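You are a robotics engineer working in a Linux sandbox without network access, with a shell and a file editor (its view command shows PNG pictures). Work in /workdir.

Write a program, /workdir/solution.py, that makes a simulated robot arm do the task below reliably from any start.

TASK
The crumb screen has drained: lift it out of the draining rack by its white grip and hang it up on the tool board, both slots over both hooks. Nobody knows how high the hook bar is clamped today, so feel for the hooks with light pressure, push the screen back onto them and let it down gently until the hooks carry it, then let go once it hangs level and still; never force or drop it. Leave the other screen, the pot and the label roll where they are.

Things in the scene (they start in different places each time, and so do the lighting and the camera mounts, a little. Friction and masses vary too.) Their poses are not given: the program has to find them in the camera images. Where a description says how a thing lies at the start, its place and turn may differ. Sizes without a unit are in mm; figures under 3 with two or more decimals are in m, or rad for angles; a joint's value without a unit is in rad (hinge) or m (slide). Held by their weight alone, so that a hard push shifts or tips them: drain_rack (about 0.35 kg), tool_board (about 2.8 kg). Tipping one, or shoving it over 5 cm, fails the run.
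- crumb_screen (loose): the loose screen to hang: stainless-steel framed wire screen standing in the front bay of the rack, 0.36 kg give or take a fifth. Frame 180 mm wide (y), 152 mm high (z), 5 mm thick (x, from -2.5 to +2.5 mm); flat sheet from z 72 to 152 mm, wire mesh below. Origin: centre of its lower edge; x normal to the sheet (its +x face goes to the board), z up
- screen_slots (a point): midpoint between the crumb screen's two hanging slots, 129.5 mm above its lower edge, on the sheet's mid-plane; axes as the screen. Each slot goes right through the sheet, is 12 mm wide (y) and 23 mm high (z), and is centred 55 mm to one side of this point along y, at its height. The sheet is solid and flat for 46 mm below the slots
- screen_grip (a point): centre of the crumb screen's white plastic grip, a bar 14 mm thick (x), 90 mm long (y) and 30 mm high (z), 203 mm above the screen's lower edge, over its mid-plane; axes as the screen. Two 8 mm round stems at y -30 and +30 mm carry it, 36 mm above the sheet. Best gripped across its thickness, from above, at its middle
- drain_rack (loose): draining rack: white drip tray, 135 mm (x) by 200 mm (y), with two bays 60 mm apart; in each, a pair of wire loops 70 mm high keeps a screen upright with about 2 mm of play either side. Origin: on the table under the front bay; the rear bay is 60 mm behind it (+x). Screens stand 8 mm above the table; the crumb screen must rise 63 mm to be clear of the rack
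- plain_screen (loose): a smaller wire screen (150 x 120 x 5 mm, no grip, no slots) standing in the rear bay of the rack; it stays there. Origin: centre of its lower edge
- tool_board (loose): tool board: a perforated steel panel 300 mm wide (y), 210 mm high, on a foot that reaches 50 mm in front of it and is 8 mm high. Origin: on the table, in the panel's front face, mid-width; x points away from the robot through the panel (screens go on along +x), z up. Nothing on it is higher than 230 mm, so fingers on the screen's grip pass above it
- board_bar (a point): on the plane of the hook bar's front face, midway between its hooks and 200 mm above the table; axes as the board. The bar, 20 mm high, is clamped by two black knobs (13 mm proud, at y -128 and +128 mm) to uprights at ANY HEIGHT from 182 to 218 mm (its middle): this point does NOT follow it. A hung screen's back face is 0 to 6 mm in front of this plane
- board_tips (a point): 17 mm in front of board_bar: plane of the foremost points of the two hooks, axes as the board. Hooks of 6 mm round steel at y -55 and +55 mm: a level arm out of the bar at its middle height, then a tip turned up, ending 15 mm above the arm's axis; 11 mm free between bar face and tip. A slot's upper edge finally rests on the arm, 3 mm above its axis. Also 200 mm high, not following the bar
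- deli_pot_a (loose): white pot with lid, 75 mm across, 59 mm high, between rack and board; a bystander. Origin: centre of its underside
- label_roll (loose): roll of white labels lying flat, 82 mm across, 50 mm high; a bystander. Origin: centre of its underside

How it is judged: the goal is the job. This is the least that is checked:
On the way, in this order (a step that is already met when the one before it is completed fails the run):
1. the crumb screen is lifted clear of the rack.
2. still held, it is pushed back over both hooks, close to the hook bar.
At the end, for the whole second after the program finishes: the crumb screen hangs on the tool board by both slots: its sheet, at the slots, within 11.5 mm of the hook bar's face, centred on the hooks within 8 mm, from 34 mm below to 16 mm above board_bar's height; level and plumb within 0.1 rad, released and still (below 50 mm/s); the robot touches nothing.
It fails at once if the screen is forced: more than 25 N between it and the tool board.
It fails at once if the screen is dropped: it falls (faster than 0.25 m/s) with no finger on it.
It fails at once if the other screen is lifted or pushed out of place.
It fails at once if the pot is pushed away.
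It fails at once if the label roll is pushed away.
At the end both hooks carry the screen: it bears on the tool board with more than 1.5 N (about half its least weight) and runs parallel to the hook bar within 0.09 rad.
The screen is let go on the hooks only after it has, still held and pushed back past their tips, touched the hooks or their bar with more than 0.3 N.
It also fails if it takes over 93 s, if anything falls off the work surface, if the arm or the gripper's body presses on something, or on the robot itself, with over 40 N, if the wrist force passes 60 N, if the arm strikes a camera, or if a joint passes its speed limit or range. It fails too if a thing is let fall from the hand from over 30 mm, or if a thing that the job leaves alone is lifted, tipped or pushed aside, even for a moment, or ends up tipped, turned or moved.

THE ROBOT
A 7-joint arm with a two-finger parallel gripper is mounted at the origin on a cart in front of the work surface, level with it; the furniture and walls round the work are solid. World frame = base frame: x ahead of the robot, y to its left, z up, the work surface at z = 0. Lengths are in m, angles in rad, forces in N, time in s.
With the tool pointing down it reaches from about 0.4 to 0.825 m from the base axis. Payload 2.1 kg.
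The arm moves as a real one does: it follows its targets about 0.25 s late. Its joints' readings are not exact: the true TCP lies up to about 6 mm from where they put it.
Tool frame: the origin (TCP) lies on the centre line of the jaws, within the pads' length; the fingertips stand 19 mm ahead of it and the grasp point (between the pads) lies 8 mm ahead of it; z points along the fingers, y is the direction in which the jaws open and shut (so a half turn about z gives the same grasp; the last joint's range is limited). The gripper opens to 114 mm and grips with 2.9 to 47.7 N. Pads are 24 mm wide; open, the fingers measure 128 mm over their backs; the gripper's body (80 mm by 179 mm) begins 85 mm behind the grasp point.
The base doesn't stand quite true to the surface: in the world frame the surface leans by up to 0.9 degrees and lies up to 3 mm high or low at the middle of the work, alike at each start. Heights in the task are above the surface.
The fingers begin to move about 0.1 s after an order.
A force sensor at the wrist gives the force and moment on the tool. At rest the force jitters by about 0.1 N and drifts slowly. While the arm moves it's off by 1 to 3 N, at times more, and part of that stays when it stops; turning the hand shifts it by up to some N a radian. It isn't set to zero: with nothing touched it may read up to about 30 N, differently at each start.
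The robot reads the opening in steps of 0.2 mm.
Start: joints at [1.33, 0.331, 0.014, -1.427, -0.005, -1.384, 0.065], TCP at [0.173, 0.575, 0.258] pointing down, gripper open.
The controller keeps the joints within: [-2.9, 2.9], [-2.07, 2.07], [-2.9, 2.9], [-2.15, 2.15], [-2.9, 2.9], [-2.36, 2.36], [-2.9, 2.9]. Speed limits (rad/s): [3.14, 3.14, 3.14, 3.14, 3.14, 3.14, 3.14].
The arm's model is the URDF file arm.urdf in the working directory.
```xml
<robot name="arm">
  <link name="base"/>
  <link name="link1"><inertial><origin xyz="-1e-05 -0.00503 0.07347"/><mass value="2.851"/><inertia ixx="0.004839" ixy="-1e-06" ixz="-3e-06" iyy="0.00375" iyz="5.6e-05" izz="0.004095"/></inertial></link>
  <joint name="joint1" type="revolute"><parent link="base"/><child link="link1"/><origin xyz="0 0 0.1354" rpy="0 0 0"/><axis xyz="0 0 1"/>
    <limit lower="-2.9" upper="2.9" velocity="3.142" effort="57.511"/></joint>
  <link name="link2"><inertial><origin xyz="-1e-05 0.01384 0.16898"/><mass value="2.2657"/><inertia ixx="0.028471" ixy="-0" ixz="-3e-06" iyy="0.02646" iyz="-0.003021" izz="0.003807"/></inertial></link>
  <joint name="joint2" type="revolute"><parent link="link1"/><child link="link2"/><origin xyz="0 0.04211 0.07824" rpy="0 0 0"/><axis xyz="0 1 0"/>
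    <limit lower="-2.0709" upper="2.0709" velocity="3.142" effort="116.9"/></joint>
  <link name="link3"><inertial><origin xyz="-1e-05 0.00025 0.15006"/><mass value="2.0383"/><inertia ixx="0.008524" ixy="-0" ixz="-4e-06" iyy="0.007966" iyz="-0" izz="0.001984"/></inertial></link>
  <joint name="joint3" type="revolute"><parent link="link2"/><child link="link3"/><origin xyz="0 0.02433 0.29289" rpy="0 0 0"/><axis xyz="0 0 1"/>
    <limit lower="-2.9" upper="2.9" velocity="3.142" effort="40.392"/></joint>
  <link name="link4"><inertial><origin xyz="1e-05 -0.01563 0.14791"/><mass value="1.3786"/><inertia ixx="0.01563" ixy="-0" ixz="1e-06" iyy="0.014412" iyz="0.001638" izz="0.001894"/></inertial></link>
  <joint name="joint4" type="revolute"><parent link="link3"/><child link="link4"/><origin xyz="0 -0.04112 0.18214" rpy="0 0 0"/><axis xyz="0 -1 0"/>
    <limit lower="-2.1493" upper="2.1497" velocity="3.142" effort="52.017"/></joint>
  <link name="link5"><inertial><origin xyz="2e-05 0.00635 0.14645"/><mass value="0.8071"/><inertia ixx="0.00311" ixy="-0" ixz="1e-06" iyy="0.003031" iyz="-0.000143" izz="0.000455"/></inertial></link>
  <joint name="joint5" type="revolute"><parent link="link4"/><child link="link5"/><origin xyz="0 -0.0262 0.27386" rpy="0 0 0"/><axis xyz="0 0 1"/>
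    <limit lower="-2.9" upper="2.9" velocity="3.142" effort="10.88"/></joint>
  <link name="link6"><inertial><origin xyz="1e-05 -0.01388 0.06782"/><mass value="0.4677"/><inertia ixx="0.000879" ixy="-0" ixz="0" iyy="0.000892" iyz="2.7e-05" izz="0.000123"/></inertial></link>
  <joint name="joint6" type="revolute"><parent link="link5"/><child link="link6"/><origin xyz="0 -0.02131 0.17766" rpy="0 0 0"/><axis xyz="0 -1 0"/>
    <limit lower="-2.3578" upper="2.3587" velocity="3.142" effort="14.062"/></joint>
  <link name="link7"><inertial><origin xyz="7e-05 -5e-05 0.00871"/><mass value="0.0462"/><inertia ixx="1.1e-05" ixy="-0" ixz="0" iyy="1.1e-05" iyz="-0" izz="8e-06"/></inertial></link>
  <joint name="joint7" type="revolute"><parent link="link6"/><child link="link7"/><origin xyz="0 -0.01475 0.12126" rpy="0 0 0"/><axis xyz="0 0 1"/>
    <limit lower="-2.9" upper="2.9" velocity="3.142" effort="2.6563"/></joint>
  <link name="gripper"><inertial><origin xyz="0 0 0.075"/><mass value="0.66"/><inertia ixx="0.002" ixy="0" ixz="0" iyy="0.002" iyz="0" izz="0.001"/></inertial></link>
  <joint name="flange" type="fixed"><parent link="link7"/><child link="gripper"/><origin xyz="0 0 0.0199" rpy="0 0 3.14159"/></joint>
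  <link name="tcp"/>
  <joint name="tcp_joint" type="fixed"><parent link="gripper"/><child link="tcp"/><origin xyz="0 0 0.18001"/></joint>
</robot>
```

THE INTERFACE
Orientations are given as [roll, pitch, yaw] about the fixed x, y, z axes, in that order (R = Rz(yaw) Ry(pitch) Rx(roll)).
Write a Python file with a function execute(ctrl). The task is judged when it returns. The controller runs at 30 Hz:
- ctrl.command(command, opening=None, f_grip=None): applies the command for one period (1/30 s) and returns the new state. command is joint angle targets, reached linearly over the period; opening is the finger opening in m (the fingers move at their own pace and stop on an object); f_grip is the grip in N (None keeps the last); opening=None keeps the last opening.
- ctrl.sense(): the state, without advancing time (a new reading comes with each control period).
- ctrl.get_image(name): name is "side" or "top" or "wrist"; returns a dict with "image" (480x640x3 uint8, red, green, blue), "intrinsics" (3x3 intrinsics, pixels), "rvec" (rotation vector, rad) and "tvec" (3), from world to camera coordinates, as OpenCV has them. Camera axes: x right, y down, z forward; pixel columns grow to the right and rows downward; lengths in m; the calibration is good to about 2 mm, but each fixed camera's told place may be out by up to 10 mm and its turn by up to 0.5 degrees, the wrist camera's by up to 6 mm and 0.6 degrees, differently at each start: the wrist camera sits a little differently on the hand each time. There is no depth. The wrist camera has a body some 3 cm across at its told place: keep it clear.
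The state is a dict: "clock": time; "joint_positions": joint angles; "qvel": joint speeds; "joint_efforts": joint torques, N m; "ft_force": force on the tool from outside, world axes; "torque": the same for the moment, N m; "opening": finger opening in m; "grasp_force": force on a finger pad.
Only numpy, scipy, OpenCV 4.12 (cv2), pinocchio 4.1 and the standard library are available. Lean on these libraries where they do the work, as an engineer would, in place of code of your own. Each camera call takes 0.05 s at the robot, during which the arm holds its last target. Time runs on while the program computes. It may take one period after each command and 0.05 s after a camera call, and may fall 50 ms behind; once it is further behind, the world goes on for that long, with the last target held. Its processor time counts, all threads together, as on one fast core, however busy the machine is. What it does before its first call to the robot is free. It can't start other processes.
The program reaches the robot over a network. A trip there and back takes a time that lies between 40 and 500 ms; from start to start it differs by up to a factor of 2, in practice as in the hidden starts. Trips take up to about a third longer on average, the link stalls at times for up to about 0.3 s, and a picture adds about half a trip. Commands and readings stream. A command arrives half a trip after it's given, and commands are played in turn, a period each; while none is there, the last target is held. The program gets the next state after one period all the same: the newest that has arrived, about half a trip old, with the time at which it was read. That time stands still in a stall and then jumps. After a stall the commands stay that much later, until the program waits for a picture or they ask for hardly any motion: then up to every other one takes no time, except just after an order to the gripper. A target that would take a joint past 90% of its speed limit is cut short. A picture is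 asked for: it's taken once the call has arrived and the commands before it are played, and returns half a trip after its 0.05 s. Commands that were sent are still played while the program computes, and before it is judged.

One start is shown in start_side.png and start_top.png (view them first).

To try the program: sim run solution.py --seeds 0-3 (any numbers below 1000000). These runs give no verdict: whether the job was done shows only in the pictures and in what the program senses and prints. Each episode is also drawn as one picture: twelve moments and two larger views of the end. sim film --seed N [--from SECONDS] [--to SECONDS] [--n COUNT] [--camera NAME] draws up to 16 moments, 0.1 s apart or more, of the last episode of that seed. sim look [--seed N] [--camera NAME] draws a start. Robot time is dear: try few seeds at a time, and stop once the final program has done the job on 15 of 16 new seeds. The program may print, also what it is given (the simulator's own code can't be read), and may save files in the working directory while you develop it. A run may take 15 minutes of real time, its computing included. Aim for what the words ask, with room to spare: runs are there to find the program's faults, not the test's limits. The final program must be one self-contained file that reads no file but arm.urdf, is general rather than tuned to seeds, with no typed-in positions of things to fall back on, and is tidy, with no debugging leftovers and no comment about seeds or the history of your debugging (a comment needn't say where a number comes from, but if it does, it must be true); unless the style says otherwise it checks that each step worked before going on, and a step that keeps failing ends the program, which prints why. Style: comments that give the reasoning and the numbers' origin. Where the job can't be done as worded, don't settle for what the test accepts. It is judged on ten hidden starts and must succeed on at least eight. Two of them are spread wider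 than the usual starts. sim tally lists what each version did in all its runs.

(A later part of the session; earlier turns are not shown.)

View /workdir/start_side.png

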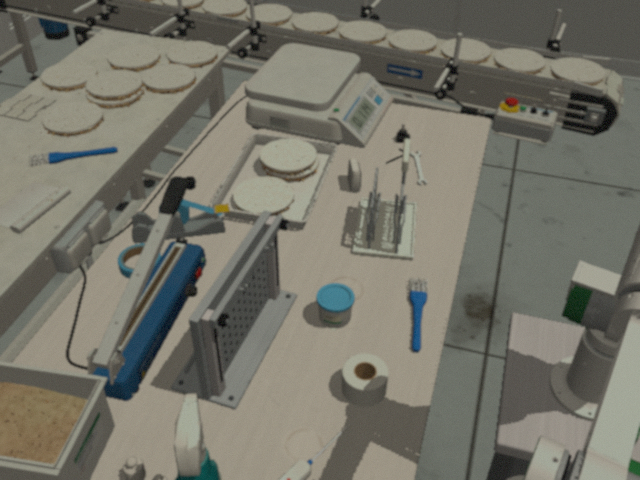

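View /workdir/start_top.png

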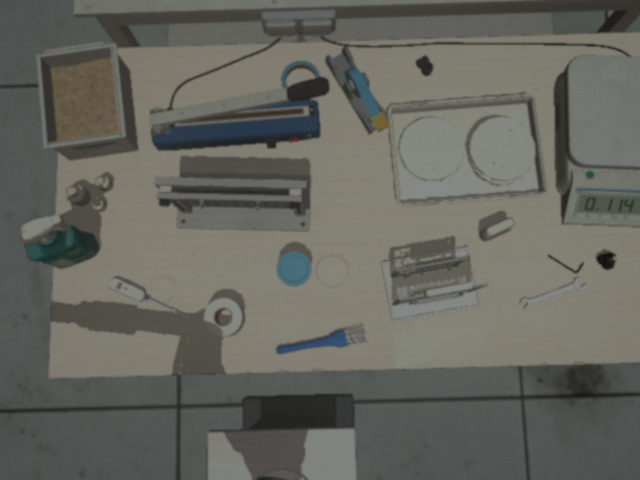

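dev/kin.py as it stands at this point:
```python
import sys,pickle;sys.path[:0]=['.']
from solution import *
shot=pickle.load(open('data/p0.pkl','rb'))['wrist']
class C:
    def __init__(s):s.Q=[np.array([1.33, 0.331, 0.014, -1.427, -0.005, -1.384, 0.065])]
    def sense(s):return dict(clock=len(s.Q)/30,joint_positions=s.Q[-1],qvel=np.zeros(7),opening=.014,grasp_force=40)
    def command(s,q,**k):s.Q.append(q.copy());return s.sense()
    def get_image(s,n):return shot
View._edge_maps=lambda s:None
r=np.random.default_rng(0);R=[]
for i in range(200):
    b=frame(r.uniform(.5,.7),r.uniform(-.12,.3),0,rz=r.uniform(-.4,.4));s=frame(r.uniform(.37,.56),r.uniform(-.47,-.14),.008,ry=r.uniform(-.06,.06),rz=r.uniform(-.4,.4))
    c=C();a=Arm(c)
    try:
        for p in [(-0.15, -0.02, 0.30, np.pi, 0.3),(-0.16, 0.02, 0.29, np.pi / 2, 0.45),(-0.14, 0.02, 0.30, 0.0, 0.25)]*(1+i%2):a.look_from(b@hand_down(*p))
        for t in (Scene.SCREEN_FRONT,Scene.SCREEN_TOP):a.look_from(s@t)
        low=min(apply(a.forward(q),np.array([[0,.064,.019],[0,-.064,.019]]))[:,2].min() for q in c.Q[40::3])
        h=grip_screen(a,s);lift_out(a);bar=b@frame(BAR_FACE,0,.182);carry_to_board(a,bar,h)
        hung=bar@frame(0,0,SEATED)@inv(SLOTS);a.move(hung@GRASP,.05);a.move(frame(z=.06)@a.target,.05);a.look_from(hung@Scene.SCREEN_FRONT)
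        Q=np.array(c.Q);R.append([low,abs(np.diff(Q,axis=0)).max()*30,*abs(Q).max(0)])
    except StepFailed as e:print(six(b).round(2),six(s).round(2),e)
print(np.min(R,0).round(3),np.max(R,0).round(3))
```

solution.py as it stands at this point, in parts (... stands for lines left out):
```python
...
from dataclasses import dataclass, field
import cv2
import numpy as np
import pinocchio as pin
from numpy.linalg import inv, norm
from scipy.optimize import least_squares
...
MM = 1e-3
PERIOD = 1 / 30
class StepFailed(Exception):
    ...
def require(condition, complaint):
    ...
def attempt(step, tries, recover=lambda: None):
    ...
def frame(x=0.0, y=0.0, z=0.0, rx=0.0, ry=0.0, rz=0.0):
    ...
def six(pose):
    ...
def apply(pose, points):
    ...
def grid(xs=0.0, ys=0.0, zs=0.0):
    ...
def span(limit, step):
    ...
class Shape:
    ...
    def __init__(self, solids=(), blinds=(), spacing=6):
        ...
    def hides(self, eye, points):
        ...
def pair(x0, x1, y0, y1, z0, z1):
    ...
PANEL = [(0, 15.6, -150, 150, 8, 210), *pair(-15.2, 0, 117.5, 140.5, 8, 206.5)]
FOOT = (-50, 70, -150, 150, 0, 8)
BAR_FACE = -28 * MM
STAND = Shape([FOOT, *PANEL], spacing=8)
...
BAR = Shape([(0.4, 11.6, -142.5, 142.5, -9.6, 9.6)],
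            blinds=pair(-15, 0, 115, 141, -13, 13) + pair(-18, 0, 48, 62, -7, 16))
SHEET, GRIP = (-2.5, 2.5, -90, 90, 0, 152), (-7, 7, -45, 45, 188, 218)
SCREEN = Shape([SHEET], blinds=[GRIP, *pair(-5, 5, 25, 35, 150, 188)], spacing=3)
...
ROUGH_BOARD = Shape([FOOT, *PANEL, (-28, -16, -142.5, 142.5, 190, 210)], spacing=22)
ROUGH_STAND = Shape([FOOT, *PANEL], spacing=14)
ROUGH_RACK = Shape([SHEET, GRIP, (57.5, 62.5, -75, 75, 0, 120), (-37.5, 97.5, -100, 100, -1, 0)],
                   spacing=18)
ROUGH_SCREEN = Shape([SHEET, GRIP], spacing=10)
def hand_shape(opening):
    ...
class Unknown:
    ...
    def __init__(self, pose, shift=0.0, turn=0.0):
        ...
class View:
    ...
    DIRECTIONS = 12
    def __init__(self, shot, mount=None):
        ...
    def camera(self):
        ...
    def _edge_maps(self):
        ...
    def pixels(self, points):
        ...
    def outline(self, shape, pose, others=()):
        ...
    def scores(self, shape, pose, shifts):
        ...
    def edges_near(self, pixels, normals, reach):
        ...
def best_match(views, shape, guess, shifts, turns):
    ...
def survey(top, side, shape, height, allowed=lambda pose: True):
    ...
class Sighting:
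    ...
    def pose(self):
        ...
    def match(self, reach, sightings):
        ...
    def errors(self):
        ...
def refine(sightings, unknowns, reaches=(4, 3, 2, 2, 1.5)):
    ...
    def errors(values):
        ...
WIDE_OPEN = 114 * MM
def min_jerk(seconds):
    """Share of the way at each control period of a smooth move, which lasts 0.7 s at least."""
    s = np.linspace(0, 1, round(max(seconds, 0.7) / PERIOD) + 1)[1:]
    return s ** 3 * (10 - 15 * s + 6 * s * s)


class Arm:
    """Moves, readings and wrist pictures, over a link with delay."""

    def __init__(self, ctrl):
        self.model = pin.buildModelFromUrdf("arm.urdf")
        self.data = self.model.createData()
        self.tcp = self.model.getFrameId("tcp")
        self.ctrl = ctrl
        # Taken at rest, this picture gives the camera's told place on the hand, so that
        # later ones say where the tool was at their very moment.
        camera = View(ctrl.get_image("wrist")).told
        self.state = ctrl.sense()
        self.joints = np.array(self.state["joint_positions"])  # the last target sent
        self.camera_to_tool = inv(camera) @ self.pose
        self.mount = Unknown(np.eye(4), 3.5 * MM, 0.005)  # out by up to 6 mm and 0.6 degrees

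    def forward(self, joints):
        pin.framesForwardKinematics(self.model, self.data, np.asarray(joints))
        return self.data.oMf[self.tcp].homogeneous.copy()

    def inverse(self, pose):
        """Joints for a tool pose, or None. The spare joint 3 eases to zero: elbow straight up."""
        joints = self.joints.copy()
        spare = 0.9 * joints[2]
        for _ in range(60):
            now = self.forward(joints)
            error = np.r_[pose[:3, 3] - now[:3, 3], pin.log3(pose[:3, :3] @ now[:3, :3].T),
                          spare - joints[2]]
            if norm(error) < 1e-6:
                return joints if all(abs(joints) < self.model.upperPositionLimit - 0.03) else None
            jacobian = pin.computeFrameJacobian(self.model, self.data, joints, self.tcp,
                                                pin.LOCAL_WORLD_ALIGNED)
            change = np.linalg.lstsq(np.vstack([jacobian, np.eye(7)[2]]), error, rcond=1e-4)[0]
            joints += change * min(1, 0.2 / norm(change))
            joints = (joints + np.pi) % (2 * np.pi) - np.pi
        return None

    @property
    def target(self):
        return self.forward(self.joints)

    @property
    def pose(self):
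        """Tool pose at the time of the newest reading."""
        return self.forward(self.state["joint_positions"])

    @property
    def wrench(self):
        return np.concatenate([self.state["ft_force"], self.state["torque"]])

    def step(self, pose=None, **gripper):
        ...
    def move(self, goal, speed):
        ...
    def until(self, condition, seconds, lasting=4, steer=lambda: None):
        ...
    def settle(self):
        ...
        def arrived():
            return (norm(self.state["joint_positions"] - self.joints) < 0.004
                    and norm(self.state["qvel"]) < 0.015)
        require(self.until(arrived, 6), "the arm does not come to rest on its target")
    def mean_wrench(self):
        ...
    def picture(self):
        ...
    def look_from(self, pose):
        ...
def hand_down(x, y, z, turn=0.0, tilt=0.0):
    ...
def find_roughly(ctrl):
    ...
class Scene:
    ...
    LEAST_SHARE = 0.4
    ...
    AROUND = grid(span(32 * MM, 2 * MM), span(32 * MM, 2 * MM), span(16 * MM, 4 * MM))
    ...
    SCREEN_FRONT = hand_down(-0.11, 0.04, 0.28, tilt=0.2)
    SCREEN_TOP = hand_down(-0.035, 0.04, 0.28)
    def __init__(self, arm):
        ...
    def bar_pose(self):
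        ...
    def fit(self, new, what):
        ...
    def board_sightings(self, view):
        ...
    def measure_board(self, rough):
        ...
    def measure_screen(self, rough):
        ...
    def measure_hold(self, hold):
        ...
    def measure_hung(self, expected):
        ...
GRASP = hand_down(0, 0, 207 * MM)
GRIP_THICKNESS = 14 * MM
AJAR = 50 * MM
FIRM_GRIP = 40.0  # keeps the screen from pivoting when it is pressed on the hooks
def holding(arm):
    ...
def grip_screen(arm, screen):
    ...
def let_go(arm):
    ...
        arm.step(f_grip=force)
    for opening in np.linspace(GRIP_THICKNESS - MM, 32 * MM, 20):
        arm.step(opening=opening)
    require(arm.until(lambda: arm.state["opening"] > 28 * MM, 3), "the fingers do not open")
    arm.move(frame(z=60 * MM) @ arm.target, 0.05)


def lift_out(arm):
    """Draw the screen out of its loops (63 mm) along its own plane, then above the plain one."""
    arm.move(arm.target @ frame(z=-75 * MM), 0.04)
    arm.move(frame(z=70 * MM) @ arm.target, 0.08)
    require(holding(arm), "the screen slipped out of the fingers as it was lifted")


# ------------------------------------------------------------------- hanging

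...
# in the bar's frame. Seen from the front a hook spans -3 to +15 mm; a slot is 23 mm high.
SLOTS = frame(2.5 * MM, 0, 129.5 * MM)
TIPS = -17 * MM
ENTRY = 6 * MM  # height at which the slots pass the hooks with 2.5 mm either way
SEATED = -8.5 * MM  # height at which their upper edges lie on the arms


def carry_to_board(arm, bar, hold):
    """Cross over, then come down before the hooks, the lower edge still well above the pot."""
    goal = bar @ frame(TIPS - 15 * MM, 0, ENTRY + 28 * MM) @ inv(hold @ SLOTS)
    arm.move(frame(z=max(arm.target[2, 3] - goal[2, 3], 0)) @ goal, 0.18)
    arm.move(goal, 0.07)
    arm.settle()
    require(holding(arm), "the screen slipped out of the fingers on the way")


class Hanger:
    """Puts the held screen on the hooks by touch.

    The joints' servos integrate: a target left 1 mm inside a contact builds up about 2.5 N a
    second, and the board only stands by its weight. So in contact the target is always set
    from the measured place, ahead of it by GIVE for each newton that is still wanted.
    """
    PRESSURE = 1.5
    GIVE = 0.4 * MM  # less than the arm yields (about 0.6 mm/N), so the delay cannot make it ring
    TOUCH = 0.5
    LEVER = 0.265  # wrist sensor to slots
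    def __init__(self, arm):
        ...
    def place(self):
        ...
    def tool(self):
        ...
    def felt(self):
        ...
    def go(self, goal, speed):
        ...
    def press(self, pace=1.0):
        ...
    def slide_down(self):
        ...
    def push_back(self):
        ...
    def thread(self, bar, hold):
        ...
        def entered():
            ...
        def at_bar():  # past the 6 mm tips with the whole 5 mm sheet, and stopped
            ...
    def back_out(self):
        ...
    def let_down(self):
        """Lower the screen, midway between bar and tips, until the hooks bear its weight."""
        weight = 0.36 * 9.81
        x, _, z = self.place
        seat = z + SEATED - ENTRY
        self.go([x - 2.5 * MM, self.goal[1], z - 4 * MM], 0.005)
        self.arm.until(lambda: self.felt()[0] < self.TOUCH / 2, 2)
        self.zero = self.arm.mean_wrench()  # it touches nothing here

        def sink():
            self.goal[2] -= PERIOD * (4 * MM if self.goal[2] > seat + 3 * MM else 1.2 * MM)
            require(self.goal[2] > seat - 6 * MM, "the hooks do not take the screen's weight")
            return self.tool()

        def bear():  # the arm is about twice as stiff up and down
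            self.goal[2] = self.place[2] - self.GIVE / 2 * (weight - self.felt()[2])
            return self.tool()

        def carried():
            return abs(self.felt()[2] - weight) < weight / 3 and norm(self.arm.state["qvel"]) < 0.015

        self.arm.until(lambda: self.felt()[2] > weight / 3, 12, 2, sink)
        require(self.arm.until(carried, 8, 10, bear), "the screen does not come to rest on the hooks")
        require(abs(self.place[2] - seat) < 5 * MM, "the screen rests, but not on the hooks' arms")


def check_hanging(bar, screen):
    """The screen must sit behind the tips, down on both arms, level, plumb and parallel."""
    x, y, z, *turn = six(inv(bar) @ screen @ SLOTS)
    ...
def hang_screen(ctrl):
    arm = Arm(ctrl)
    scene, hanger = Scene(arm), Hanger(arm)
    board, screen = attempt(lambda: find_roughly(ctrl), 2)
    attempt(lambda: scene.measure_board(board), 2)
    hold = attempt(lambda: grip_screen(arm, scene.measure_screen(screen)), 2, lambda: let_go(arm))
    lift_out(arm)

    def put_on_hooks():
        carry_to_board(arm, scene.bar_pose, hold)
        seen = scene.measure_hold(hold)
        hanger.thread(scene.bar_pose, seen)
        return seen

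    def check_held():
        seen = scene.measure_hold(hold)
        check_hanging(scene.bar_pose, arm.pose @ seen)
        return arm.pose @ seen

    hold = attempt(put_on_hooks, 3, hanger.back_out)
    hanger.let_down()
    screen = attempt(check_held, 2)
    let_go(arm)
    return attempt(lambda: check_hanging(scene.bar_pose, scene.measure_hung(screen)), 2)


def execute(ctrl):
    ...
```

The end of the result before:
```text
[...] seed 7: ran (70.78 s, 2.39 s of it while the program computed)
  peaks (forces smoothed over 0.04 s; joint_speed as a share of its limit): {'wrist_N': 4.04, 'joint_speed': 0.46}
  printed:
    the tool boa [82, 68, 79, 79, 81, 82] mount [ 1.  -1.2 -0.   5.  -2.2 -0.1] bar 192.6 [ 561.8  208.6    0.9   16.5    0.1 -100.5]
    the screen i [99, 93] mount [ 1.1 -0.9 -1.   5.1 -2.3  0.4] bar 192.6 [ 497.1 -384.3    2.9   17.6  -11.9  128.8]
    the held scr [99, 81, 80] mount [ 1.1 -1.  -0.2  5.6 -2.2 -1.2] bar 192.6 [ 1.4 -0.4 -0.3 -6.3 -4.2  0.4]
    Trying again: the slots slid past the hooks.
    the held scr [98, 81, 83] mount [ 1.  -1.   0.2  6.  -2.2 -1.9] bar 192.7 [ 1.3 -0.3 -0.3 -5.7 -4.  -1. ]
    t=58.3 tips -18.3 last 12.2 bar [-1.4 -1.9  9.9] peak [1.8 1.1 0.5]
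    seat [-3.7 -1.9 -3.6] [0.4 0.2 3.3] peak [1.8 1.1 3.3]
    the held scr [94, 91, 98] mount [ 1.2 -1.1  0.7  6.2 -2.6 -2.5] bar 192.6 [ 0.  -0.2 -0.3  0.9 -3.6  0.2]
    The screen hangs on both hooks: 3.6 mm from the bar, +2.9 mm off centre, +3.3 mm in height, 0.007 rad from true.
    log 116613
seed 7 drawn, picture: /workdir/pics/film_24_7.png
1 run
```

```bash
cd /workdir; python3 -c "
import pickle,cv2,numpy as np
l,s,_,_=pickle.load(open('data/run_116613.pkl','rb'))
a,b=[x[1]['image'][150:360,60:540,::-1] for x in (s[1],s[-1])]
cv2.imwrite('m.png',cv2.resize(np.vstack([a,b,cv2.convertScaleAbs(cv2.absdiff(a,b),alpha=4)]),None,fx=2,fy=2))"; awk 'length>100' solution.py; sed -n '1,135p' solution.py
```

View /workdir/m.png

```text
            return abs(self.felt()[2] - weight) < weight / 3 and norm(self.arm.state["qvel"]) < 0.015
        require(self.arm.until(carried, 8, 10, bear), "the screen does not come to rest on the hooks")
"""Lift the crumb screen out of its rack and hang it on the tool board's two hooks.

The slots leave only 3 mm to either side of a hook and 5 mm in height, less than the
errors of the cameras and of the arm. So the job is narrowed down in three stages:

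1. The fixed cameras find board and rack to a centimetre or two.
2. Box models are fitted to the edges in several wrist pictures, together with the error of
   the camera's mount. A last picture shows the held screen and the board at once.
3. Touch does the rest: lean the sheet on the hook tips, slide down until the slots take
   them, push back to the bar, let down until the hooks bear the weight.

Lengths are in m (box models in mm), angles in rad, forces in N.
"""
from dataclasses import dataclass, field

import cv2
import numpy as np
import pinocchio as pin
from numpy.linalg import inv, norm
from scipy.optimize import least_squares

cv2.setNumThreads(1)  # the time of all threads is charged, so more of them gain nothing

MM = 1e-3
PERIOD = 1 / 30


class StepFailed(Exception):
    """A step did not work; the message says why."""


def require(condition, complaint):
    if not condition:
        raise StepFailed(complaint)


def attempt(step, tries, recover=lambda: None):
    """Run a step, recovering and trying again if it fails; the last failure is passed on."""
    for left in reversed(range(tries)):
        try:
            return step()
        except StepFailed as failure:
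            recover()
            if not left:
                raise
            print(f"Trying again: {failure}.")


# ------------------------------------------------------------------ geometry

def frame(x=0.0, y=0.0, z=0.0, rx=0.0, ry=0.0, rz=0.0):
    """4x4 pose from a position and a rotation vector."""
    pose = np.eye(4)
    pose[:3, :3] = pin.exp3(np.array([rx, ry, rz], float))
    pose[:3, 3] = x, y, z
    return pose


def six(pose):
    """Position and rotation vector of a pose: the inverse of frame()."""
    return np.concatenate([pose[:3, 3], pin.log3(pose[:3, :3].copy())])


def apply(pose, points):
    return points @ pose[:3, :3].T + pose[:3, 3]


def grid(xs=0.0, ys=0.0, zs=0.0):
    """All combinations of the given coordinates, one per row."""
    return np.reshape(np.meshgrid(xs, ys, zs), (3, -1)).T


def span(limit, step):
    """From -limit to +limit in equal steps."""
    return np.linspace(-limit, limit, 2 * round(limit / step) + 1)


class Shape:
    """A thing made of boxes, each (x0, x1, y0, y1, z0, z1) in mm.

    `solids` have edges and hide what is behind them; `blinds` (rounded or roughly known
    parts) only hide.
    """

    def __init__(self, solids=(), blinds=(), spacing=6):
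        self.boxes = np.reshape([*solids, *blinds], (-1, 3, 2)) * MM
        points, along = [], []
        for box in np.reshape(solids, (-1, 3, 2)):
            for axis in range(3):
                count = round(np.ptp(box[axis]) / spacing)
                ticks = list(box)
                ticks[axis] = np.linspace(*box[axis], 2 * count + 1)[1::2]
                points += list(grid(*ticks))
                along += [np.eye(3)[axis]] * (4 * count)
        self.points = np.reshape(points, (-1, 3)) * MM
        self.along = np.reshape(along, (-1, 3))

    def hides(self, eye, points):
        """Which points it hides from the eye (all in its own frame), by the slab test."""
        boxes = self.boxes + np.array([0.1, -0.1]) * MM  # shrunk, to spare their own near edges
        rays = (points - eye + 1e-12).T
        ends = (boxes - eye[:, None])[..., None] / rays[:, None]
        enter, leave = ends.min(2).max(1), ends.max(2).min(1)
        return ((enter < leave) & (enter < 1) & (leave > 0)).any(0)


def pair(x0, x1, y0, y1, z0, z1):
    """A box and its mirror image in y."""
    return [(x0, x1, y0, y1, z0, z1), (x0, x1, -y1, -y0, z0, z1)]


# Sizes are the task's where it gives them; the others (the panel's thickness, the foot's
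# rear, the uprights, the bar's length and depth) were measured in camera pictures.
PANEL = [(0, 15.6, -150, 150, 8, 210), *pair(-15.2, 0, 117.5, 140.5, 8, 206.5)]
FOOT = (-50, 70, -150, 150, 0, 8)
BAR_FACE = -28 * MM
STAND = Shape([FOOT, *PANEL], spacing=8)
# The bar's origin is on its face, between the hooks' arms. Its edges are rounded and show
# 0.4 mm inside the corners. Knobs and hooks only hide.
BAR = Shape([(0.4, 11.6, -142.5, 142.5, -9.6, 9.6)],
            blinds=pair(-15, 0, 115, 141, -13, 13) + pair(-18, 0, 48, 62, -7, 16))
SHEET, GRIP = (-2.5, 2.5, -90, 90, 0, 152), (-7, 7, -45, 45, 188, 218)
SCREEN = Shape([SHEET], blinds=[GRIP, *pair(-5, 5, 25, 35, 150, 188)], spacing=3)

# Sparse models for searching. The screen's includes the plain screen and the tray.
ROUGH_BOARD = Shape([FOOT, *PANEL, (-28, -16, -142.5, 142.5, 190, 210)], spacing=22)
ROUGH_STAND = Shape([FOOT, *PANEL], spacing=14)
ROUGH_RACK = Shape([SHEET, GRIP, (57.5, 62.5, -75, 75, 0, 120), (-37.5, 97.5, -100, 100, -1, 0)],
                   spacing=18)
ROUGH_SCREEN = Shape([SHEET, GRIP], spacing=10)


def hand_shape(opening):
    """Fingers and gripper body in the tool frame, some mm oversize for the mount's error."""
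    gap = opening / MM / 2
```

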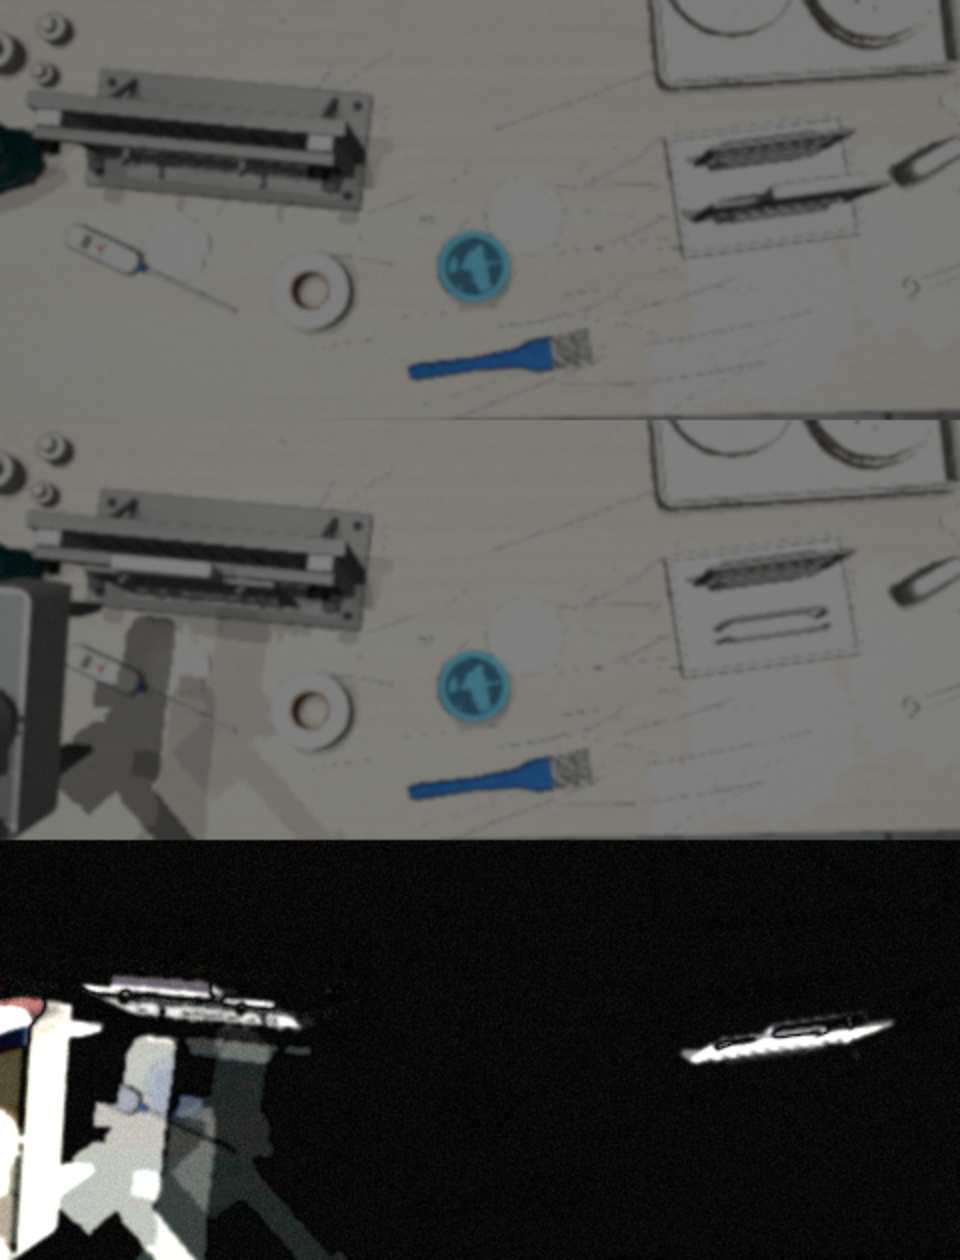

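```bash
cd /workdir; python3 - <<'E'
s=open('solution.py').read()
def rep(a,b):
    global s
    assert s.count(a)==1,a
    s=s.replace(a,b)
rep('''        self.arm.until(lambda: self.felt()[0] < self.TOUCH / 2, 2)
''','''        require(self.arm.until(lambda: self.felt()[0] < self.TOUCH, 5, lasting=6),
                "the screen does not come off the bar")
''')
rep('''            return abs(self.felt()[2] - weight) < weight / 3 and norm(self.arm.state["qvel"]) < 0.015
''','''            return abs(self.felt()[2] - weight) < weight / 4 and self.arm.still
''')
rep('''        self.arm.until(lambda: self.felt()[2] > weight / 3, 12, 2, sink)
        require(self.arm.until(carried, 8, 10, bear), "the screen does not come to rest on the hooks")
''','''        require(self.arm.until(lambda: self.felt()[2] > weight / 3, 12, 2, sink),
                "the hooks do not take the screen's weight")
        require(self.arm.until(carried, 8, 10, bear), "the screen does not settle on the hooks")
''')
rep('''        def sink():
            self.goal[2] -= PERIOD * (4 * MM if self.goal[2] > seat + 3 * MM else 1.2 * MM)
            require(self.goal[2] > seat - 6 * MM, "the hooks do not take the screen's weight")
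''','''        def sink():  # slow near the seat: half a second of delay then overshoots by only 0.6 mm
            speed = 4 * MM if self.goal[2] > seat + 3 * MM else 1.2 * MM
            self.goal[2] = max(self.goal[2] - speed * PERIOD, seat - 5 * MM)
''')
rep('''            return (norm(self.state["joint_positions"] - self.joints) < 0.004
                    and norm(self.state["qvel"]) < 0.015)
''','''            return norm(self.state["joint_positions"] - self.joints) < 0.004 and self.still
''')
rep('''    @property
    def wrench(self):''','''    @property
    def still(self):
        return norm(self.state["qvel"]) < 0.015  # about three times the readings' noise

    @property
    def wrench(self):''')
open('solution.py','w').write(s)
E
sim run solution.py --seeds 1000-1005
```

```text
seed 1000: ran (58.86 s, 2.38 s of it while the program computed)
  peaks (forces smoothed over 0.04 s; joint_speed as a share of its limit): {'wrist_N': 3.59, 'joint_speed': 0.46}
  printed:
    The screen hangs on both hooks: 2.9 mm from the bar, +0.6 mm off centre, +1.2 mm in height, 0.005 rad from true.
seed 1001: ran (56.81 s, 2.39 s of it while the program computed)
  peaks (forces smoothed over 0.04 s; joint_speed as a share of its limit): {'wrist_N': 3.61, 'joint_speed': 0.47}
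  printed:
    The screen hangs on both hooks: 3.3 mm from the bar, +0.9 mm off centre, +3.6 mm in height, 0.011 rad from true.
seed 1002: ran (58.78 s, 2.52 s of it while the program computed)
  peaks (forces smoothed over 0.04 s; joint_speed as a share of its limit): {'wrist_N': 4.16, 'joint_speed': 0.46}
  printed:
    The screen hangs on both hooks: 2.5 mm from the bar, +0.5 mm off centre, +2.9 mm in height, 0.004 rad from true.
seed 1003: ran (59.64 s, 2.4 s of it while the program computed)
  peaks (forces smoothed over 0.04 s; joint_speed as a share of its limit): {'wrist_N': 3.58, 'joint_speed': 0.46}
  printed:
    The screen hangs on both hooks: 3.9 mm from the bar, +0.5 mm off centre, +2.0 mm in height, 0.012 rad from true.
seed 1004: ran (49.14 s, 1.63 s of it while the program computed)
  peaks (forces smoothed over 0.04 s; joint_speed as a share of its limit): {'wrist_N': 7.86, 'joint_speed': 0.48}
  printed:
    Trying again: the arm does not come to rest on its target.
    Trying again: the arm does not come to rest on its target.
    Stopped: the arm does not come to rest on its target.
seed 1005: ran (59.37 s, 2.08 s of it while the program computed)
  peaks (forces smoothed over 0.04 s; joint_speed as a share of its limit): {'wrist_N': 4.17, 'joint_speed': 0.46}
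  printed:
    The screen hangs on both hooks: 3.6 mm from the bar, +0.7 mm off centre, +2.3 mm in height, 0.007 rad from true.
seed 1000 drawn, picture: /workdir/pics/film_30_1000.png
seed 1001 drawn, picture: /workdir/pics/film_30_1001.png
seed 1002 drawn, picture: /workdir/pics/film_30_1002.png
seed 1003 drawn, picture: /workdir/pics/film_30_1003.png
seed 1004 drawn, picture: /workdir/pics/film_30_1004.png
seed 1005 drawn, picture: /workdir/pics/film_30_1005.png
6 run
```

```bash
cd /workdir; cat solution.py dev/wrap.py > dev/t.py; sed -i 's/attempt(put_on_hooks, 3/attempt(put_on_hooks, 1/' dev/t.py; sim run dev/t.py --seeds 1004; python3 - <<'E'
import pickle,numpy as np,glob,os
np.set_printoptions(linewidth=200,formatter={'float':lambda x:'%6.1f'%x})
l,*_=pickle.load(open(max(glob.glob('data/run_*'),key=os.path.getmtime),'rb'))
for i in [*range(len(l)-450,len(l)-20,12),*range(len(l)-20,len(l))]:
    q,k,s=l[i];print('%.2f'%s['clock'],(s['joint_positions']-l[i-12][0])*1e3,s['qvel']*1e3,s['ft_force'],s['torque']*10)
E
```

View /workdir/pics/film_30_1004.png

```text
seed 1004: ran (34.55 s, 1.63 s of it while the program computed)
  peaks (forces smoothed over 0.04 s; joint_speed as a share of its limit): {'wrist_N': 7.86, 'joint_speed': 0.48}
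  printed:
    the tool boa [77, 84, 75, 86, 82, 65] mount [-0.6 -4.1  0.9  5.3 -3.6 -0.5] bar 204.2 [515.6  30.2   0.5  17.   -2.  -37.9]
    the screen i [88, 89] mount [-0.5 -3.8  0.7  5.8 -3.8  0.6] bar 204.3 [ 504.3 -315.1    5.4   18.8  -10.   -81.2]
    Stopped: the arm does not come to rest on its target.
    log 119212
seed 1004 drawn, picture: /workdir/pics/film_31_1004.png
1 run
17.23 [  -0.8   -1.2    0.5   -1.0    0.4    1.8    0.0] [   3.7    7.8   -4.2    7.9   -3.8  -10.6    2.2] [  -1.9   -4.2   10.4] [  -1.1    0.6    0.1]
18.27 [   0.0    0.0   -0.0   -0.0    0.0    0.0    0.2] [  -0.3   -0.7   -0.7   -0.1   -0.7   -0.2   -2.5] [  -1.9   -4.2   10.4] [  -1.0    0.7    0.1]
18.57 [   1.7  -16.0    2.2  -13.2   -4.2   -8.8    7.0] [  -1.3  100.5  -16.3   87.8   21.6   63.0  -43.1] [  -2.1   -4.0   10.7] [  -1.1    0.7    0.1]
19.07 [   2.8  -13.7    0.6  -13.1   -3.0    1.9    5.9] [ -23.2  112.9   -3.9  105.0   21.2   -2.3  -45.1] [  -1.5   -4.3   10.4] [  -1.4    0.3    0.2]
19.48 [  -0.3   -1.9    0.1    8.4   -0.3   -5.2    0.3] [  -0.2   25.7   -1.3  -84.8    3.7  133.8   -4.2] [  -2.0   -4.4   11.3] [  -1.2    0.6    0.2]
19.88 [  -1.7   -3.0    0.1   10.8   -0.1  -13.4    0.1] [  -0.5   41.0   -1.0 -129.8    2.2  157.4   -0.7] [  -2.1   -4.3   10.2] [  -1.2    0.8    0.1]
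20.27 [  -0.5   -0.7    0.1    2.0   -0.0   -2.5    0.0] [   3.3    3.4   -2.1  -17.1   -0.7   20.2    0.3] [  -1.9   -4.3   10.6] [  -1.3    0.9    0.1]
20.67 [   0.1   -0.1    0.1    0.1   -0.0   -0.1   -0.1] [   0.2   -0.1   -2.3   -1.1   -0.5    0.8   -0.6] [  -1.9   -4.4   10.7] [  -1.2    0.7    0.1]
21.04 [   0.1   -0.0    0.1    0.0   -0.0   -0.0   -0.1] [  -0.9   -0.5    0.5   -1.0   -1.1   -0.4    0.8] [  -1.9   -4.4   10.7] [  -1.0    0.7   -0.0]
21.47 [   0.1    0.0   -0.2   -0.0    0.0   -0.7    3.0] [  -0.6    0.5    0.8   -0.4   -3.0    1.3    0.3] [  -2.0   -4.3   10.7] [  -1.5    0.9    0.2]
21.88 [   0.1    0.0   -0.2    0.0    0.0   -0.7    3.0] [  -0.0   -1.0   -1.8    0.0   -1.7   -0.2    1.8] [  -1.9   -4.2   10.7] [  -1.4    0.8    0.2]
22.27 [  -0.4    3.3   -0.2   -6.7   -0.1    2.4    1.2] [ -24.6   -3.1    1.5   32.9   30.0  -22.7   47.6] [  -1.6   -4.6    5.2] [  -4.6   -0.6    0.1]
22.68 [   1.1    2.8   -0.2   -5.2    0.6    5.8   -0.3] [   8.5  -43.9    7.2  114.5    2.2 -148.7    1.7] [  -2.5   -4.4    6.5] [  -1.8    0.9    0.2]
23.05 [   1.6    2.0   -0.1   -9.1    0.4   11.0   -0.5] [  -5.7  -27.2   -0.0  116.6   -0.1 -138.2    5.4] [  -2.2   -4.0    6.8] [  -1.0    0.7    0.2]
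23.48 [   0.1    0.6   -0.1   -3.7    0.1    4.3   -0.1] [  -2.7   -7.7   -1.1   43.6   -2.3  -53.9    2.1] [  -2.1   -4.6    6.4] [  -1.2    0.7    0.2]
23.70 [  -0.0    0.8   -0.1   -5.0    0.1    5.6   -0.1] [   1.1   -0.4   -0.3   12.8   -0.0  -16.5    0.5] [  -1.8   -4.2    6.5] [  -1.2    0.9    0.3]
24.27 [  -0.0    2.8   -0.1  -47.0    0.1   47.8   -1.0] [  -0.3  -16.6    0.8  238.3    3.5 -257.7    4.9] [  -1.7   -4.2    6.3] [  -1.1    0.8    0.1]
24.68 [  -0.2   -0.2   -0.2   -9.8   -0.1   10.0   -0.4] [  -0.8    0.5    0.1   78.5    0.8  -82.6    3.8] [  -1.7   -3.8    6.9] [  -1.2    0.8    0.2]
25.04 [ -34.1   29.2   -0.4   41.2   -1.3   -7.3  -25.9] [ 137.5 -133.6    2.7 -187.5   42.6  -12.4  116.8] [  -2.3   -4.9    7.0] [  -2.6    1.8    0.2]
25.47 [ -77.5   51.9   -0.3   63.1    0.7   -9.4  -70.8] [ 471.7 -333.0    2.5 -389.4   -1.1   65.3  429.2] [  -1.5   -4.2    7.8] [  -1.6    0.6   -0.0]
25.87 [-103.0   31.0  -10.6   41.8  -20.1   -0.4  -92.0] [ 627.5 -238.6    0.7 -239.6    2.3   16.0  584.1] [  -1.6  -10.8   12.8] [ -20.6    0.5   -0.3]
26.26 [ -55.9    4.3  -10.2   11.3  -18.0   -8.5  -49.2] [ 355.7  -57.8    5.2  -63.2    1.8   -5.0  320.1] [  -2.9   -9.1   11.0] [ -17.3    3.4   -0.3]
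26.68 [  -3.9   -0.8   -2.2    3.9   -3.6   -4.7   -2.8] [  32.8   -0.4   11.8  -38.4   27.1   47.2   30.4] [  -2.8   -8.2   12.2] [ -15.2    3.2   -0.4]
27.07 [   0.9   -5.2    0.9   22.1    1.1  -21.8    0.5] [   2.3    9.9    5.8 -159.9    8.1  176.0   -0.2] [  -2.4   -5.4   16.5] [  -9.5    2.6   -0.5]
27.46 [   1.6   -4.2    2.0    3.8    2.4   -0.7    0.5] [  -0.3    0.8    1.3  -13.0   -0.4   14.0   -1.0] [  -2.4   -4.5   17.4] [  -7.9    2.3   -0.4]
27.88 [   1.8   -4.2    2.1    2.8    2.4    0.6    0.7] [  -1.7    0.7    1.0   -1.4    3.2    0.7   -0.2] [  -2.5   -4.5   18.2] [  -8.0    2.7   -0.4]
28.27 [   1.8   -4.2    2.1    2.7    2.4    0.6    0.7] [  -1.0    0.2   -2.1    0.0    0.2   -1.3    0.2] [  -2.6   -4.4   18.3] [  -8.0    2.7   -0.6]
28.62 [   1.8   -4.2    2.1    2.7    2.4    0.6    0.7] [   0.8   -1.4   -0.9   -0.7    1.2   -2.5   -0.9] [  -2.5   -4.5   18.2] [  -7.9    2.7   -0.4]
29.06 [   1.8   -4.2    2.1    2.7    2.4    0.6    0.7] [   0.4   -1.0    0.3    1.9   -0.8   -2.4   -0.6] [  -2.5   -4.4   18.3] [  -7.9    2.8   -0.4]
29.48 [   1.8   -4.2    2.1    2.7    2.4    0.6    0.7] [   0.3    0.3    1.2   -1.4    0.6    0.5    0.7] [  -2.5   -4.4   18.3] [  -8.0    2.8   -0.5]
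29.88 [   1.8   -4.2    2.1    2.7    2.4    0.6    0.7] [   0.6    1.2    2.2    0.0    0.2   -0.3    0.6] [  -2.5   -4.5   18.2] [  -7.9    2.7   -0.6]
30.27 [   1.8   -4.2    2.1    2.7    2.4    0.6    0.7] [   0.6    0.3    0.2    0.2    0.1    1.1    0.4] [  -2.5   -4.6   18.2] [  -8.0    2.6   -0.4]
30.67 [   1.8   -4.2    2.1    2.7    2.4    0.6    0.7] [   0.3    1.1    0.3   -0.8    0.2    1.8   -0.9] [  -2.6   -4.5   18.2] [  -8.0    2.8   -0.4]
31.05 [   1.8   -4.2    2.1    2.7    2.4    0.6    0.7] [   0.2   -0.9   -1.1    0.4    0.8    0.7   -1.3] [  -2.5   -4.5   18.2] [  -8.0    2.7   -0.5]
31.47 [   1.8   -4.2    2.1    2.7    2.4    0.6    0.7] [  -1.6   -0.8    1.7   -0.1    1.4   -0.4    0.0] [  -2.5   -4.4   18.2] [  -8.0    2.9   -0.5]
31.82 [   1.8   -4.2    2.1    2.7    2.4    0.6    0.7] [  -1.3    1.5   -0.9   -0.3    0.4    0.4    1.0] [  -2.5   -4.5   18.2] [  -8.0    2.7   -0.5]
32.17 [   1.8   -4.2    2.1    2.7    2.4    0.6    0.7] [   0.1    2.0    0.3    0.1    0.2   -0.2   -0.9] [  -2.6   -4.5   18.1] [  -7.9    2.8   -0.6]
32.21 [   1.8   -4.2    2.1    2.7    2.4    0.6    0.7] [   1.2   -1.2   -0.3   -1.3   -1.2    0.1    1.4] [  -2.6   -4.5   18.2] [  -7.8    2.8   -0.4]
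32.27 [   1.8   -4.2    2.1    2.7    2.4    0.6    0.7] [   0.8   -0.9   -0.4   -1.2    1.6   -0.9    0.3] [  -2.6   -4.4   18.2] [  -7.8    2.7   -0.5]
32.31 [   1.8   -4.2    2.1    2.7    2.4    0.6    0.7] [   0.4   -0.4    1.7   -0.7    1.8   -0.3    1.5] [  -2.5   -4.4   18.1] [  -8.0    2.7   -0.6]
32.34 [   1.8   -4.2    2.1    2.7    2.4    0.6    0.7] [  -0.1    0.4    0.1    0.1    1.4   -1.4   -0.6] [  -2.4   -4.4   18.2] [  -8.0    2.6   -0.5]
32.37 [   1.8   -4.2    2.1    2.7    2.4    0.6    0.7] [   0.4   -1.0   -0.2   -1.0   -0.2    1.1    0.9] [  -2.6   -4.4   18.2] [  -8.0    2.9   -0.4]
32.40 [   1.8   -4.2    2.1    2.7    2.4    0.6    0.7] [   0.5   -0.6   -0.6   -0.2    1.7    0.0    0.9] [  -2.6   -4.4   18.2] [  -7.9    2.8   -0.6]
32.42 [   1.8   -4.2    2.1    2.7    2.4    0.6    0.7] [  -1.1   -1.1   -0.1    0.9    0.9   -0.5   -0.5] [  -2.6   -4.4   18.2] [  -7.9    2.7   -0.4]
32.44 [   1.8   -4.2    2.1    2.7    2.4    0.6    0.7] [   1.4    1.5    0.3    0.4    1.0   -0.1    0.7] [  -2.5   -4.6   18.2] [  -7.9    2.7   -0.5]
32.48 [   1.8   -4.2    2.1    2.7    2.4    0.6    0.7] [   0.7   -1.9    0.6    1.5   -0.3    0.4    0.1] [  -2.4   -4.5   18.2] [  -8.0    2.8   -0.4]
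32.54 [   1.8   -4.2    2.1    2.7    2.4    0.6    0.7] [  -0.5   -0.2    1.4   -0.8   -0.8    0.8   -0.6] [  -2.5   -4.3   18.2] [  -8.0    2.6   -0.4]
32.55 [   1.8   -4.2    2.1    2.7    2.4    0.6    0.7] [  -0.2    0.9    0.6    0.5    0.2    1.4    1.7] [  -2.6   -4.4   18.2] [  -8.0    2.8   -0.3]
32.58 [   1.8   -4.2    2.1    2.7    2.4    0.6    0.7] [   0.1    1.2   -1.0   -1.6    0.2    1.1   -0.0] [  -2.4   -4.5   18.3] [  -8.0    2.8   -0.5]
32.63 [   1.8   -4.2    2.1    2.7    2.4    0.6    0.7] [  -2.0    0.1    1.4    0.4   -1.4   -1.4    0.9] [  -2.6   -4.4   18.2] [  -7.9    2.7   -0.4]
32.67 [   1.8   -4.2    2.1    2.7    2.4    0.6    0.7] [   1.4   -1.5   -2.9   -0.9   -0.7    1.0    0.1] [  -2.5   -4.3   18.1] [  -7.9    2.8   -0.4]
32.70 [   1.8   -4.2    2.1    2.7    2.4    0.6    0.7] [  -0.6    0.6    0.1   -1.9   -0.5    1.7    0.8] [  -2.5   -4.5   18.1] [  -8.0    2.7   -0.6]
32.73 [   1.8   -4.2    2.1    2.7    2.4    0.6    0.7] [  -0.4   -2.1    0.5   -1.2   -0.4   -0.7    1.8] [  -2.5   -4.5   18.3] [  -8.0    2.7   -0.5]
32.77 [   1.8   -4.2    2.1    2.7    2.4    0.6    0.7] [   1.0    0.3    1.6   -0.3    0.1   -0.2    0.2] [  -2.5   -4.4   18.2] [  -8.0    2.8   -0.5]
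32.81 [   1.8   -4.2    2.1    2.7    2.4    0.6    0.7] [  -0.1    0.5    1.1   -1.0    0.0    0.0    1.6] [  -2.5   -4.4   18.2] [  -7.9    2.7   -0.6]
32.84 [   1.8   -4.2    2.1    2.7    2.4    0.6    0.7] [   0.1   -0.3    0.9   -0.4   -1.3    0.6   -1.0] [  -2.5   -4.6   18.2] [  -8.0    2.8   -0.5]
```

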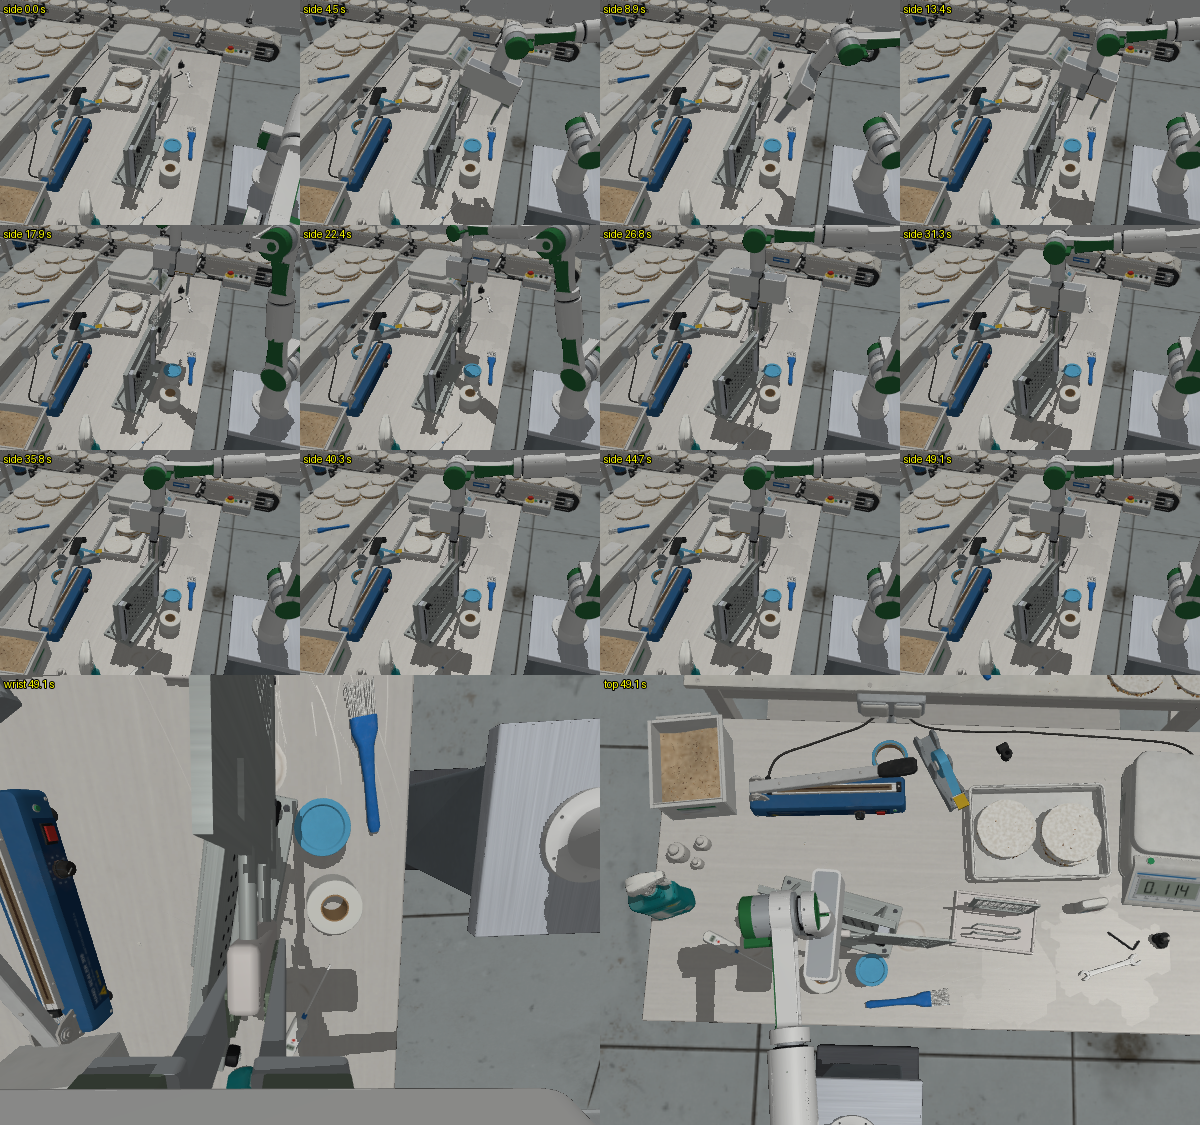

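```bash
cd /workdir; python3 - <<'E'
s=open('solution.py').read()
def rep(a,b):
    global s
    assert s.count(a)==1,a
    s=s.replace(a,b)
a=s.index("def lift_out(arm):");b=s.index('    require(holding(arm), "the screen slipped out of the fingers as it')
s=s[:a]+'''def lift_out(arm):
    """Draw the screen out of its loops (63 mm) along its own plane."""
    arm.move(arm.target @ frame(z=-75 * MM), 0.04)
'''+s[b:]
a=s.index("def carry_to_board");b=s.index("class Hanger")
s=s[:a]+'''def before_hooks(bar, hold):
    """Tool pose with the screen 15 mm short of the tips, its lower edge well above the pot."""
    return bar @ frame(TIPS - 15 * MM, 0, ENTRY + 28 * MM) @ inv(hold @ SLOTS)


def carry_over(arm, board, goal, hold):
    """Go straight up, then across to above the goal.

    The rack may stand right beside the board, so the screen crosses with its lower edge
    20 mm above the board's greatest height of 230 mm.
    """
    def raised(tool):
        return frame(z=0.25 - (inv(board) @ tool @ hold)[2, 3]) @ tool

    arm.move(raised(arm.target), 0.1)
    arm.move(raised(goal), 0.18)
    arm.settle()
    require(holding(arm), "the screen slipped out of the fingers on the way")


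'''+s[b:]
rep('''    lift_out(arm)

''','''    lift_out(arm)
    carry_over(arm, scene.board.pose, before_hooks(scene.bar_pose, hold), hold)

''')
rep('''        carry_to_board(arm, scene.bar_pose, hold)
''','''        arm.move(before_hooks(scene.bar_pose, hold), 0.07)
        arm.settle()
''')
open('solution.py','w').write(s)
k=open('dev/kin.py').read()
k=k.replace("carry_to_board(a,bar,h)","""n=len(c.Q);carry_over(a,b,before_hooks(bar,h),h);a.move(before_hooks(bar,h),.07)
        def gap(q):
            P=apply(inv(b)@a.forward(q)@h,SCREEN.points);return norm(P-np.clip(P,[-.045,-.15,0],[.016,.15,.23]),axis=1).min()
        G=[gap(q) for q in c.Q[n::2]];clear=min(G) if G[0]>.02 else 1""").replace("R.append([low,","R.append([clear,low,").replace("r.uniform(.5,.7)","r.uniform(.47,.7)")
open('dev/kin.py','w').write(k)
E
python3 dev/kin.py; sim run solution.py --seeds 1004
```

```text
[ 0.48  0.29  0.    0.    0.   -0.34] [ 0.37 -0.4   0.01 -0.   -0.04  0.24] the arm cannot reach a place to look from
[0.015 0.245 1.49  1.33  0.331 0.014 1.726 0.024 1.77  1.646] [1.    0.265 1.743 1.33  0.783 0.014 2.12  0.47  2.135 2.869]
seed 1004: ran (62.56 s, 2.02 s of it while the program computed)
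  peaks (forces smoothed over 0.04 s; joint_speed as a share of its limit): {'wrist_N': 4.51, 'joint_speed': 0.48}
  printed:
    The screen hangs on both hooks: 3.3 mm from the bar, +0.3 mm off centre, +2.0 mm in height, 0.012 rad from true.
seed 1004 drawn, picture: /workdir/pics/film_32_1004.png
1 run
```

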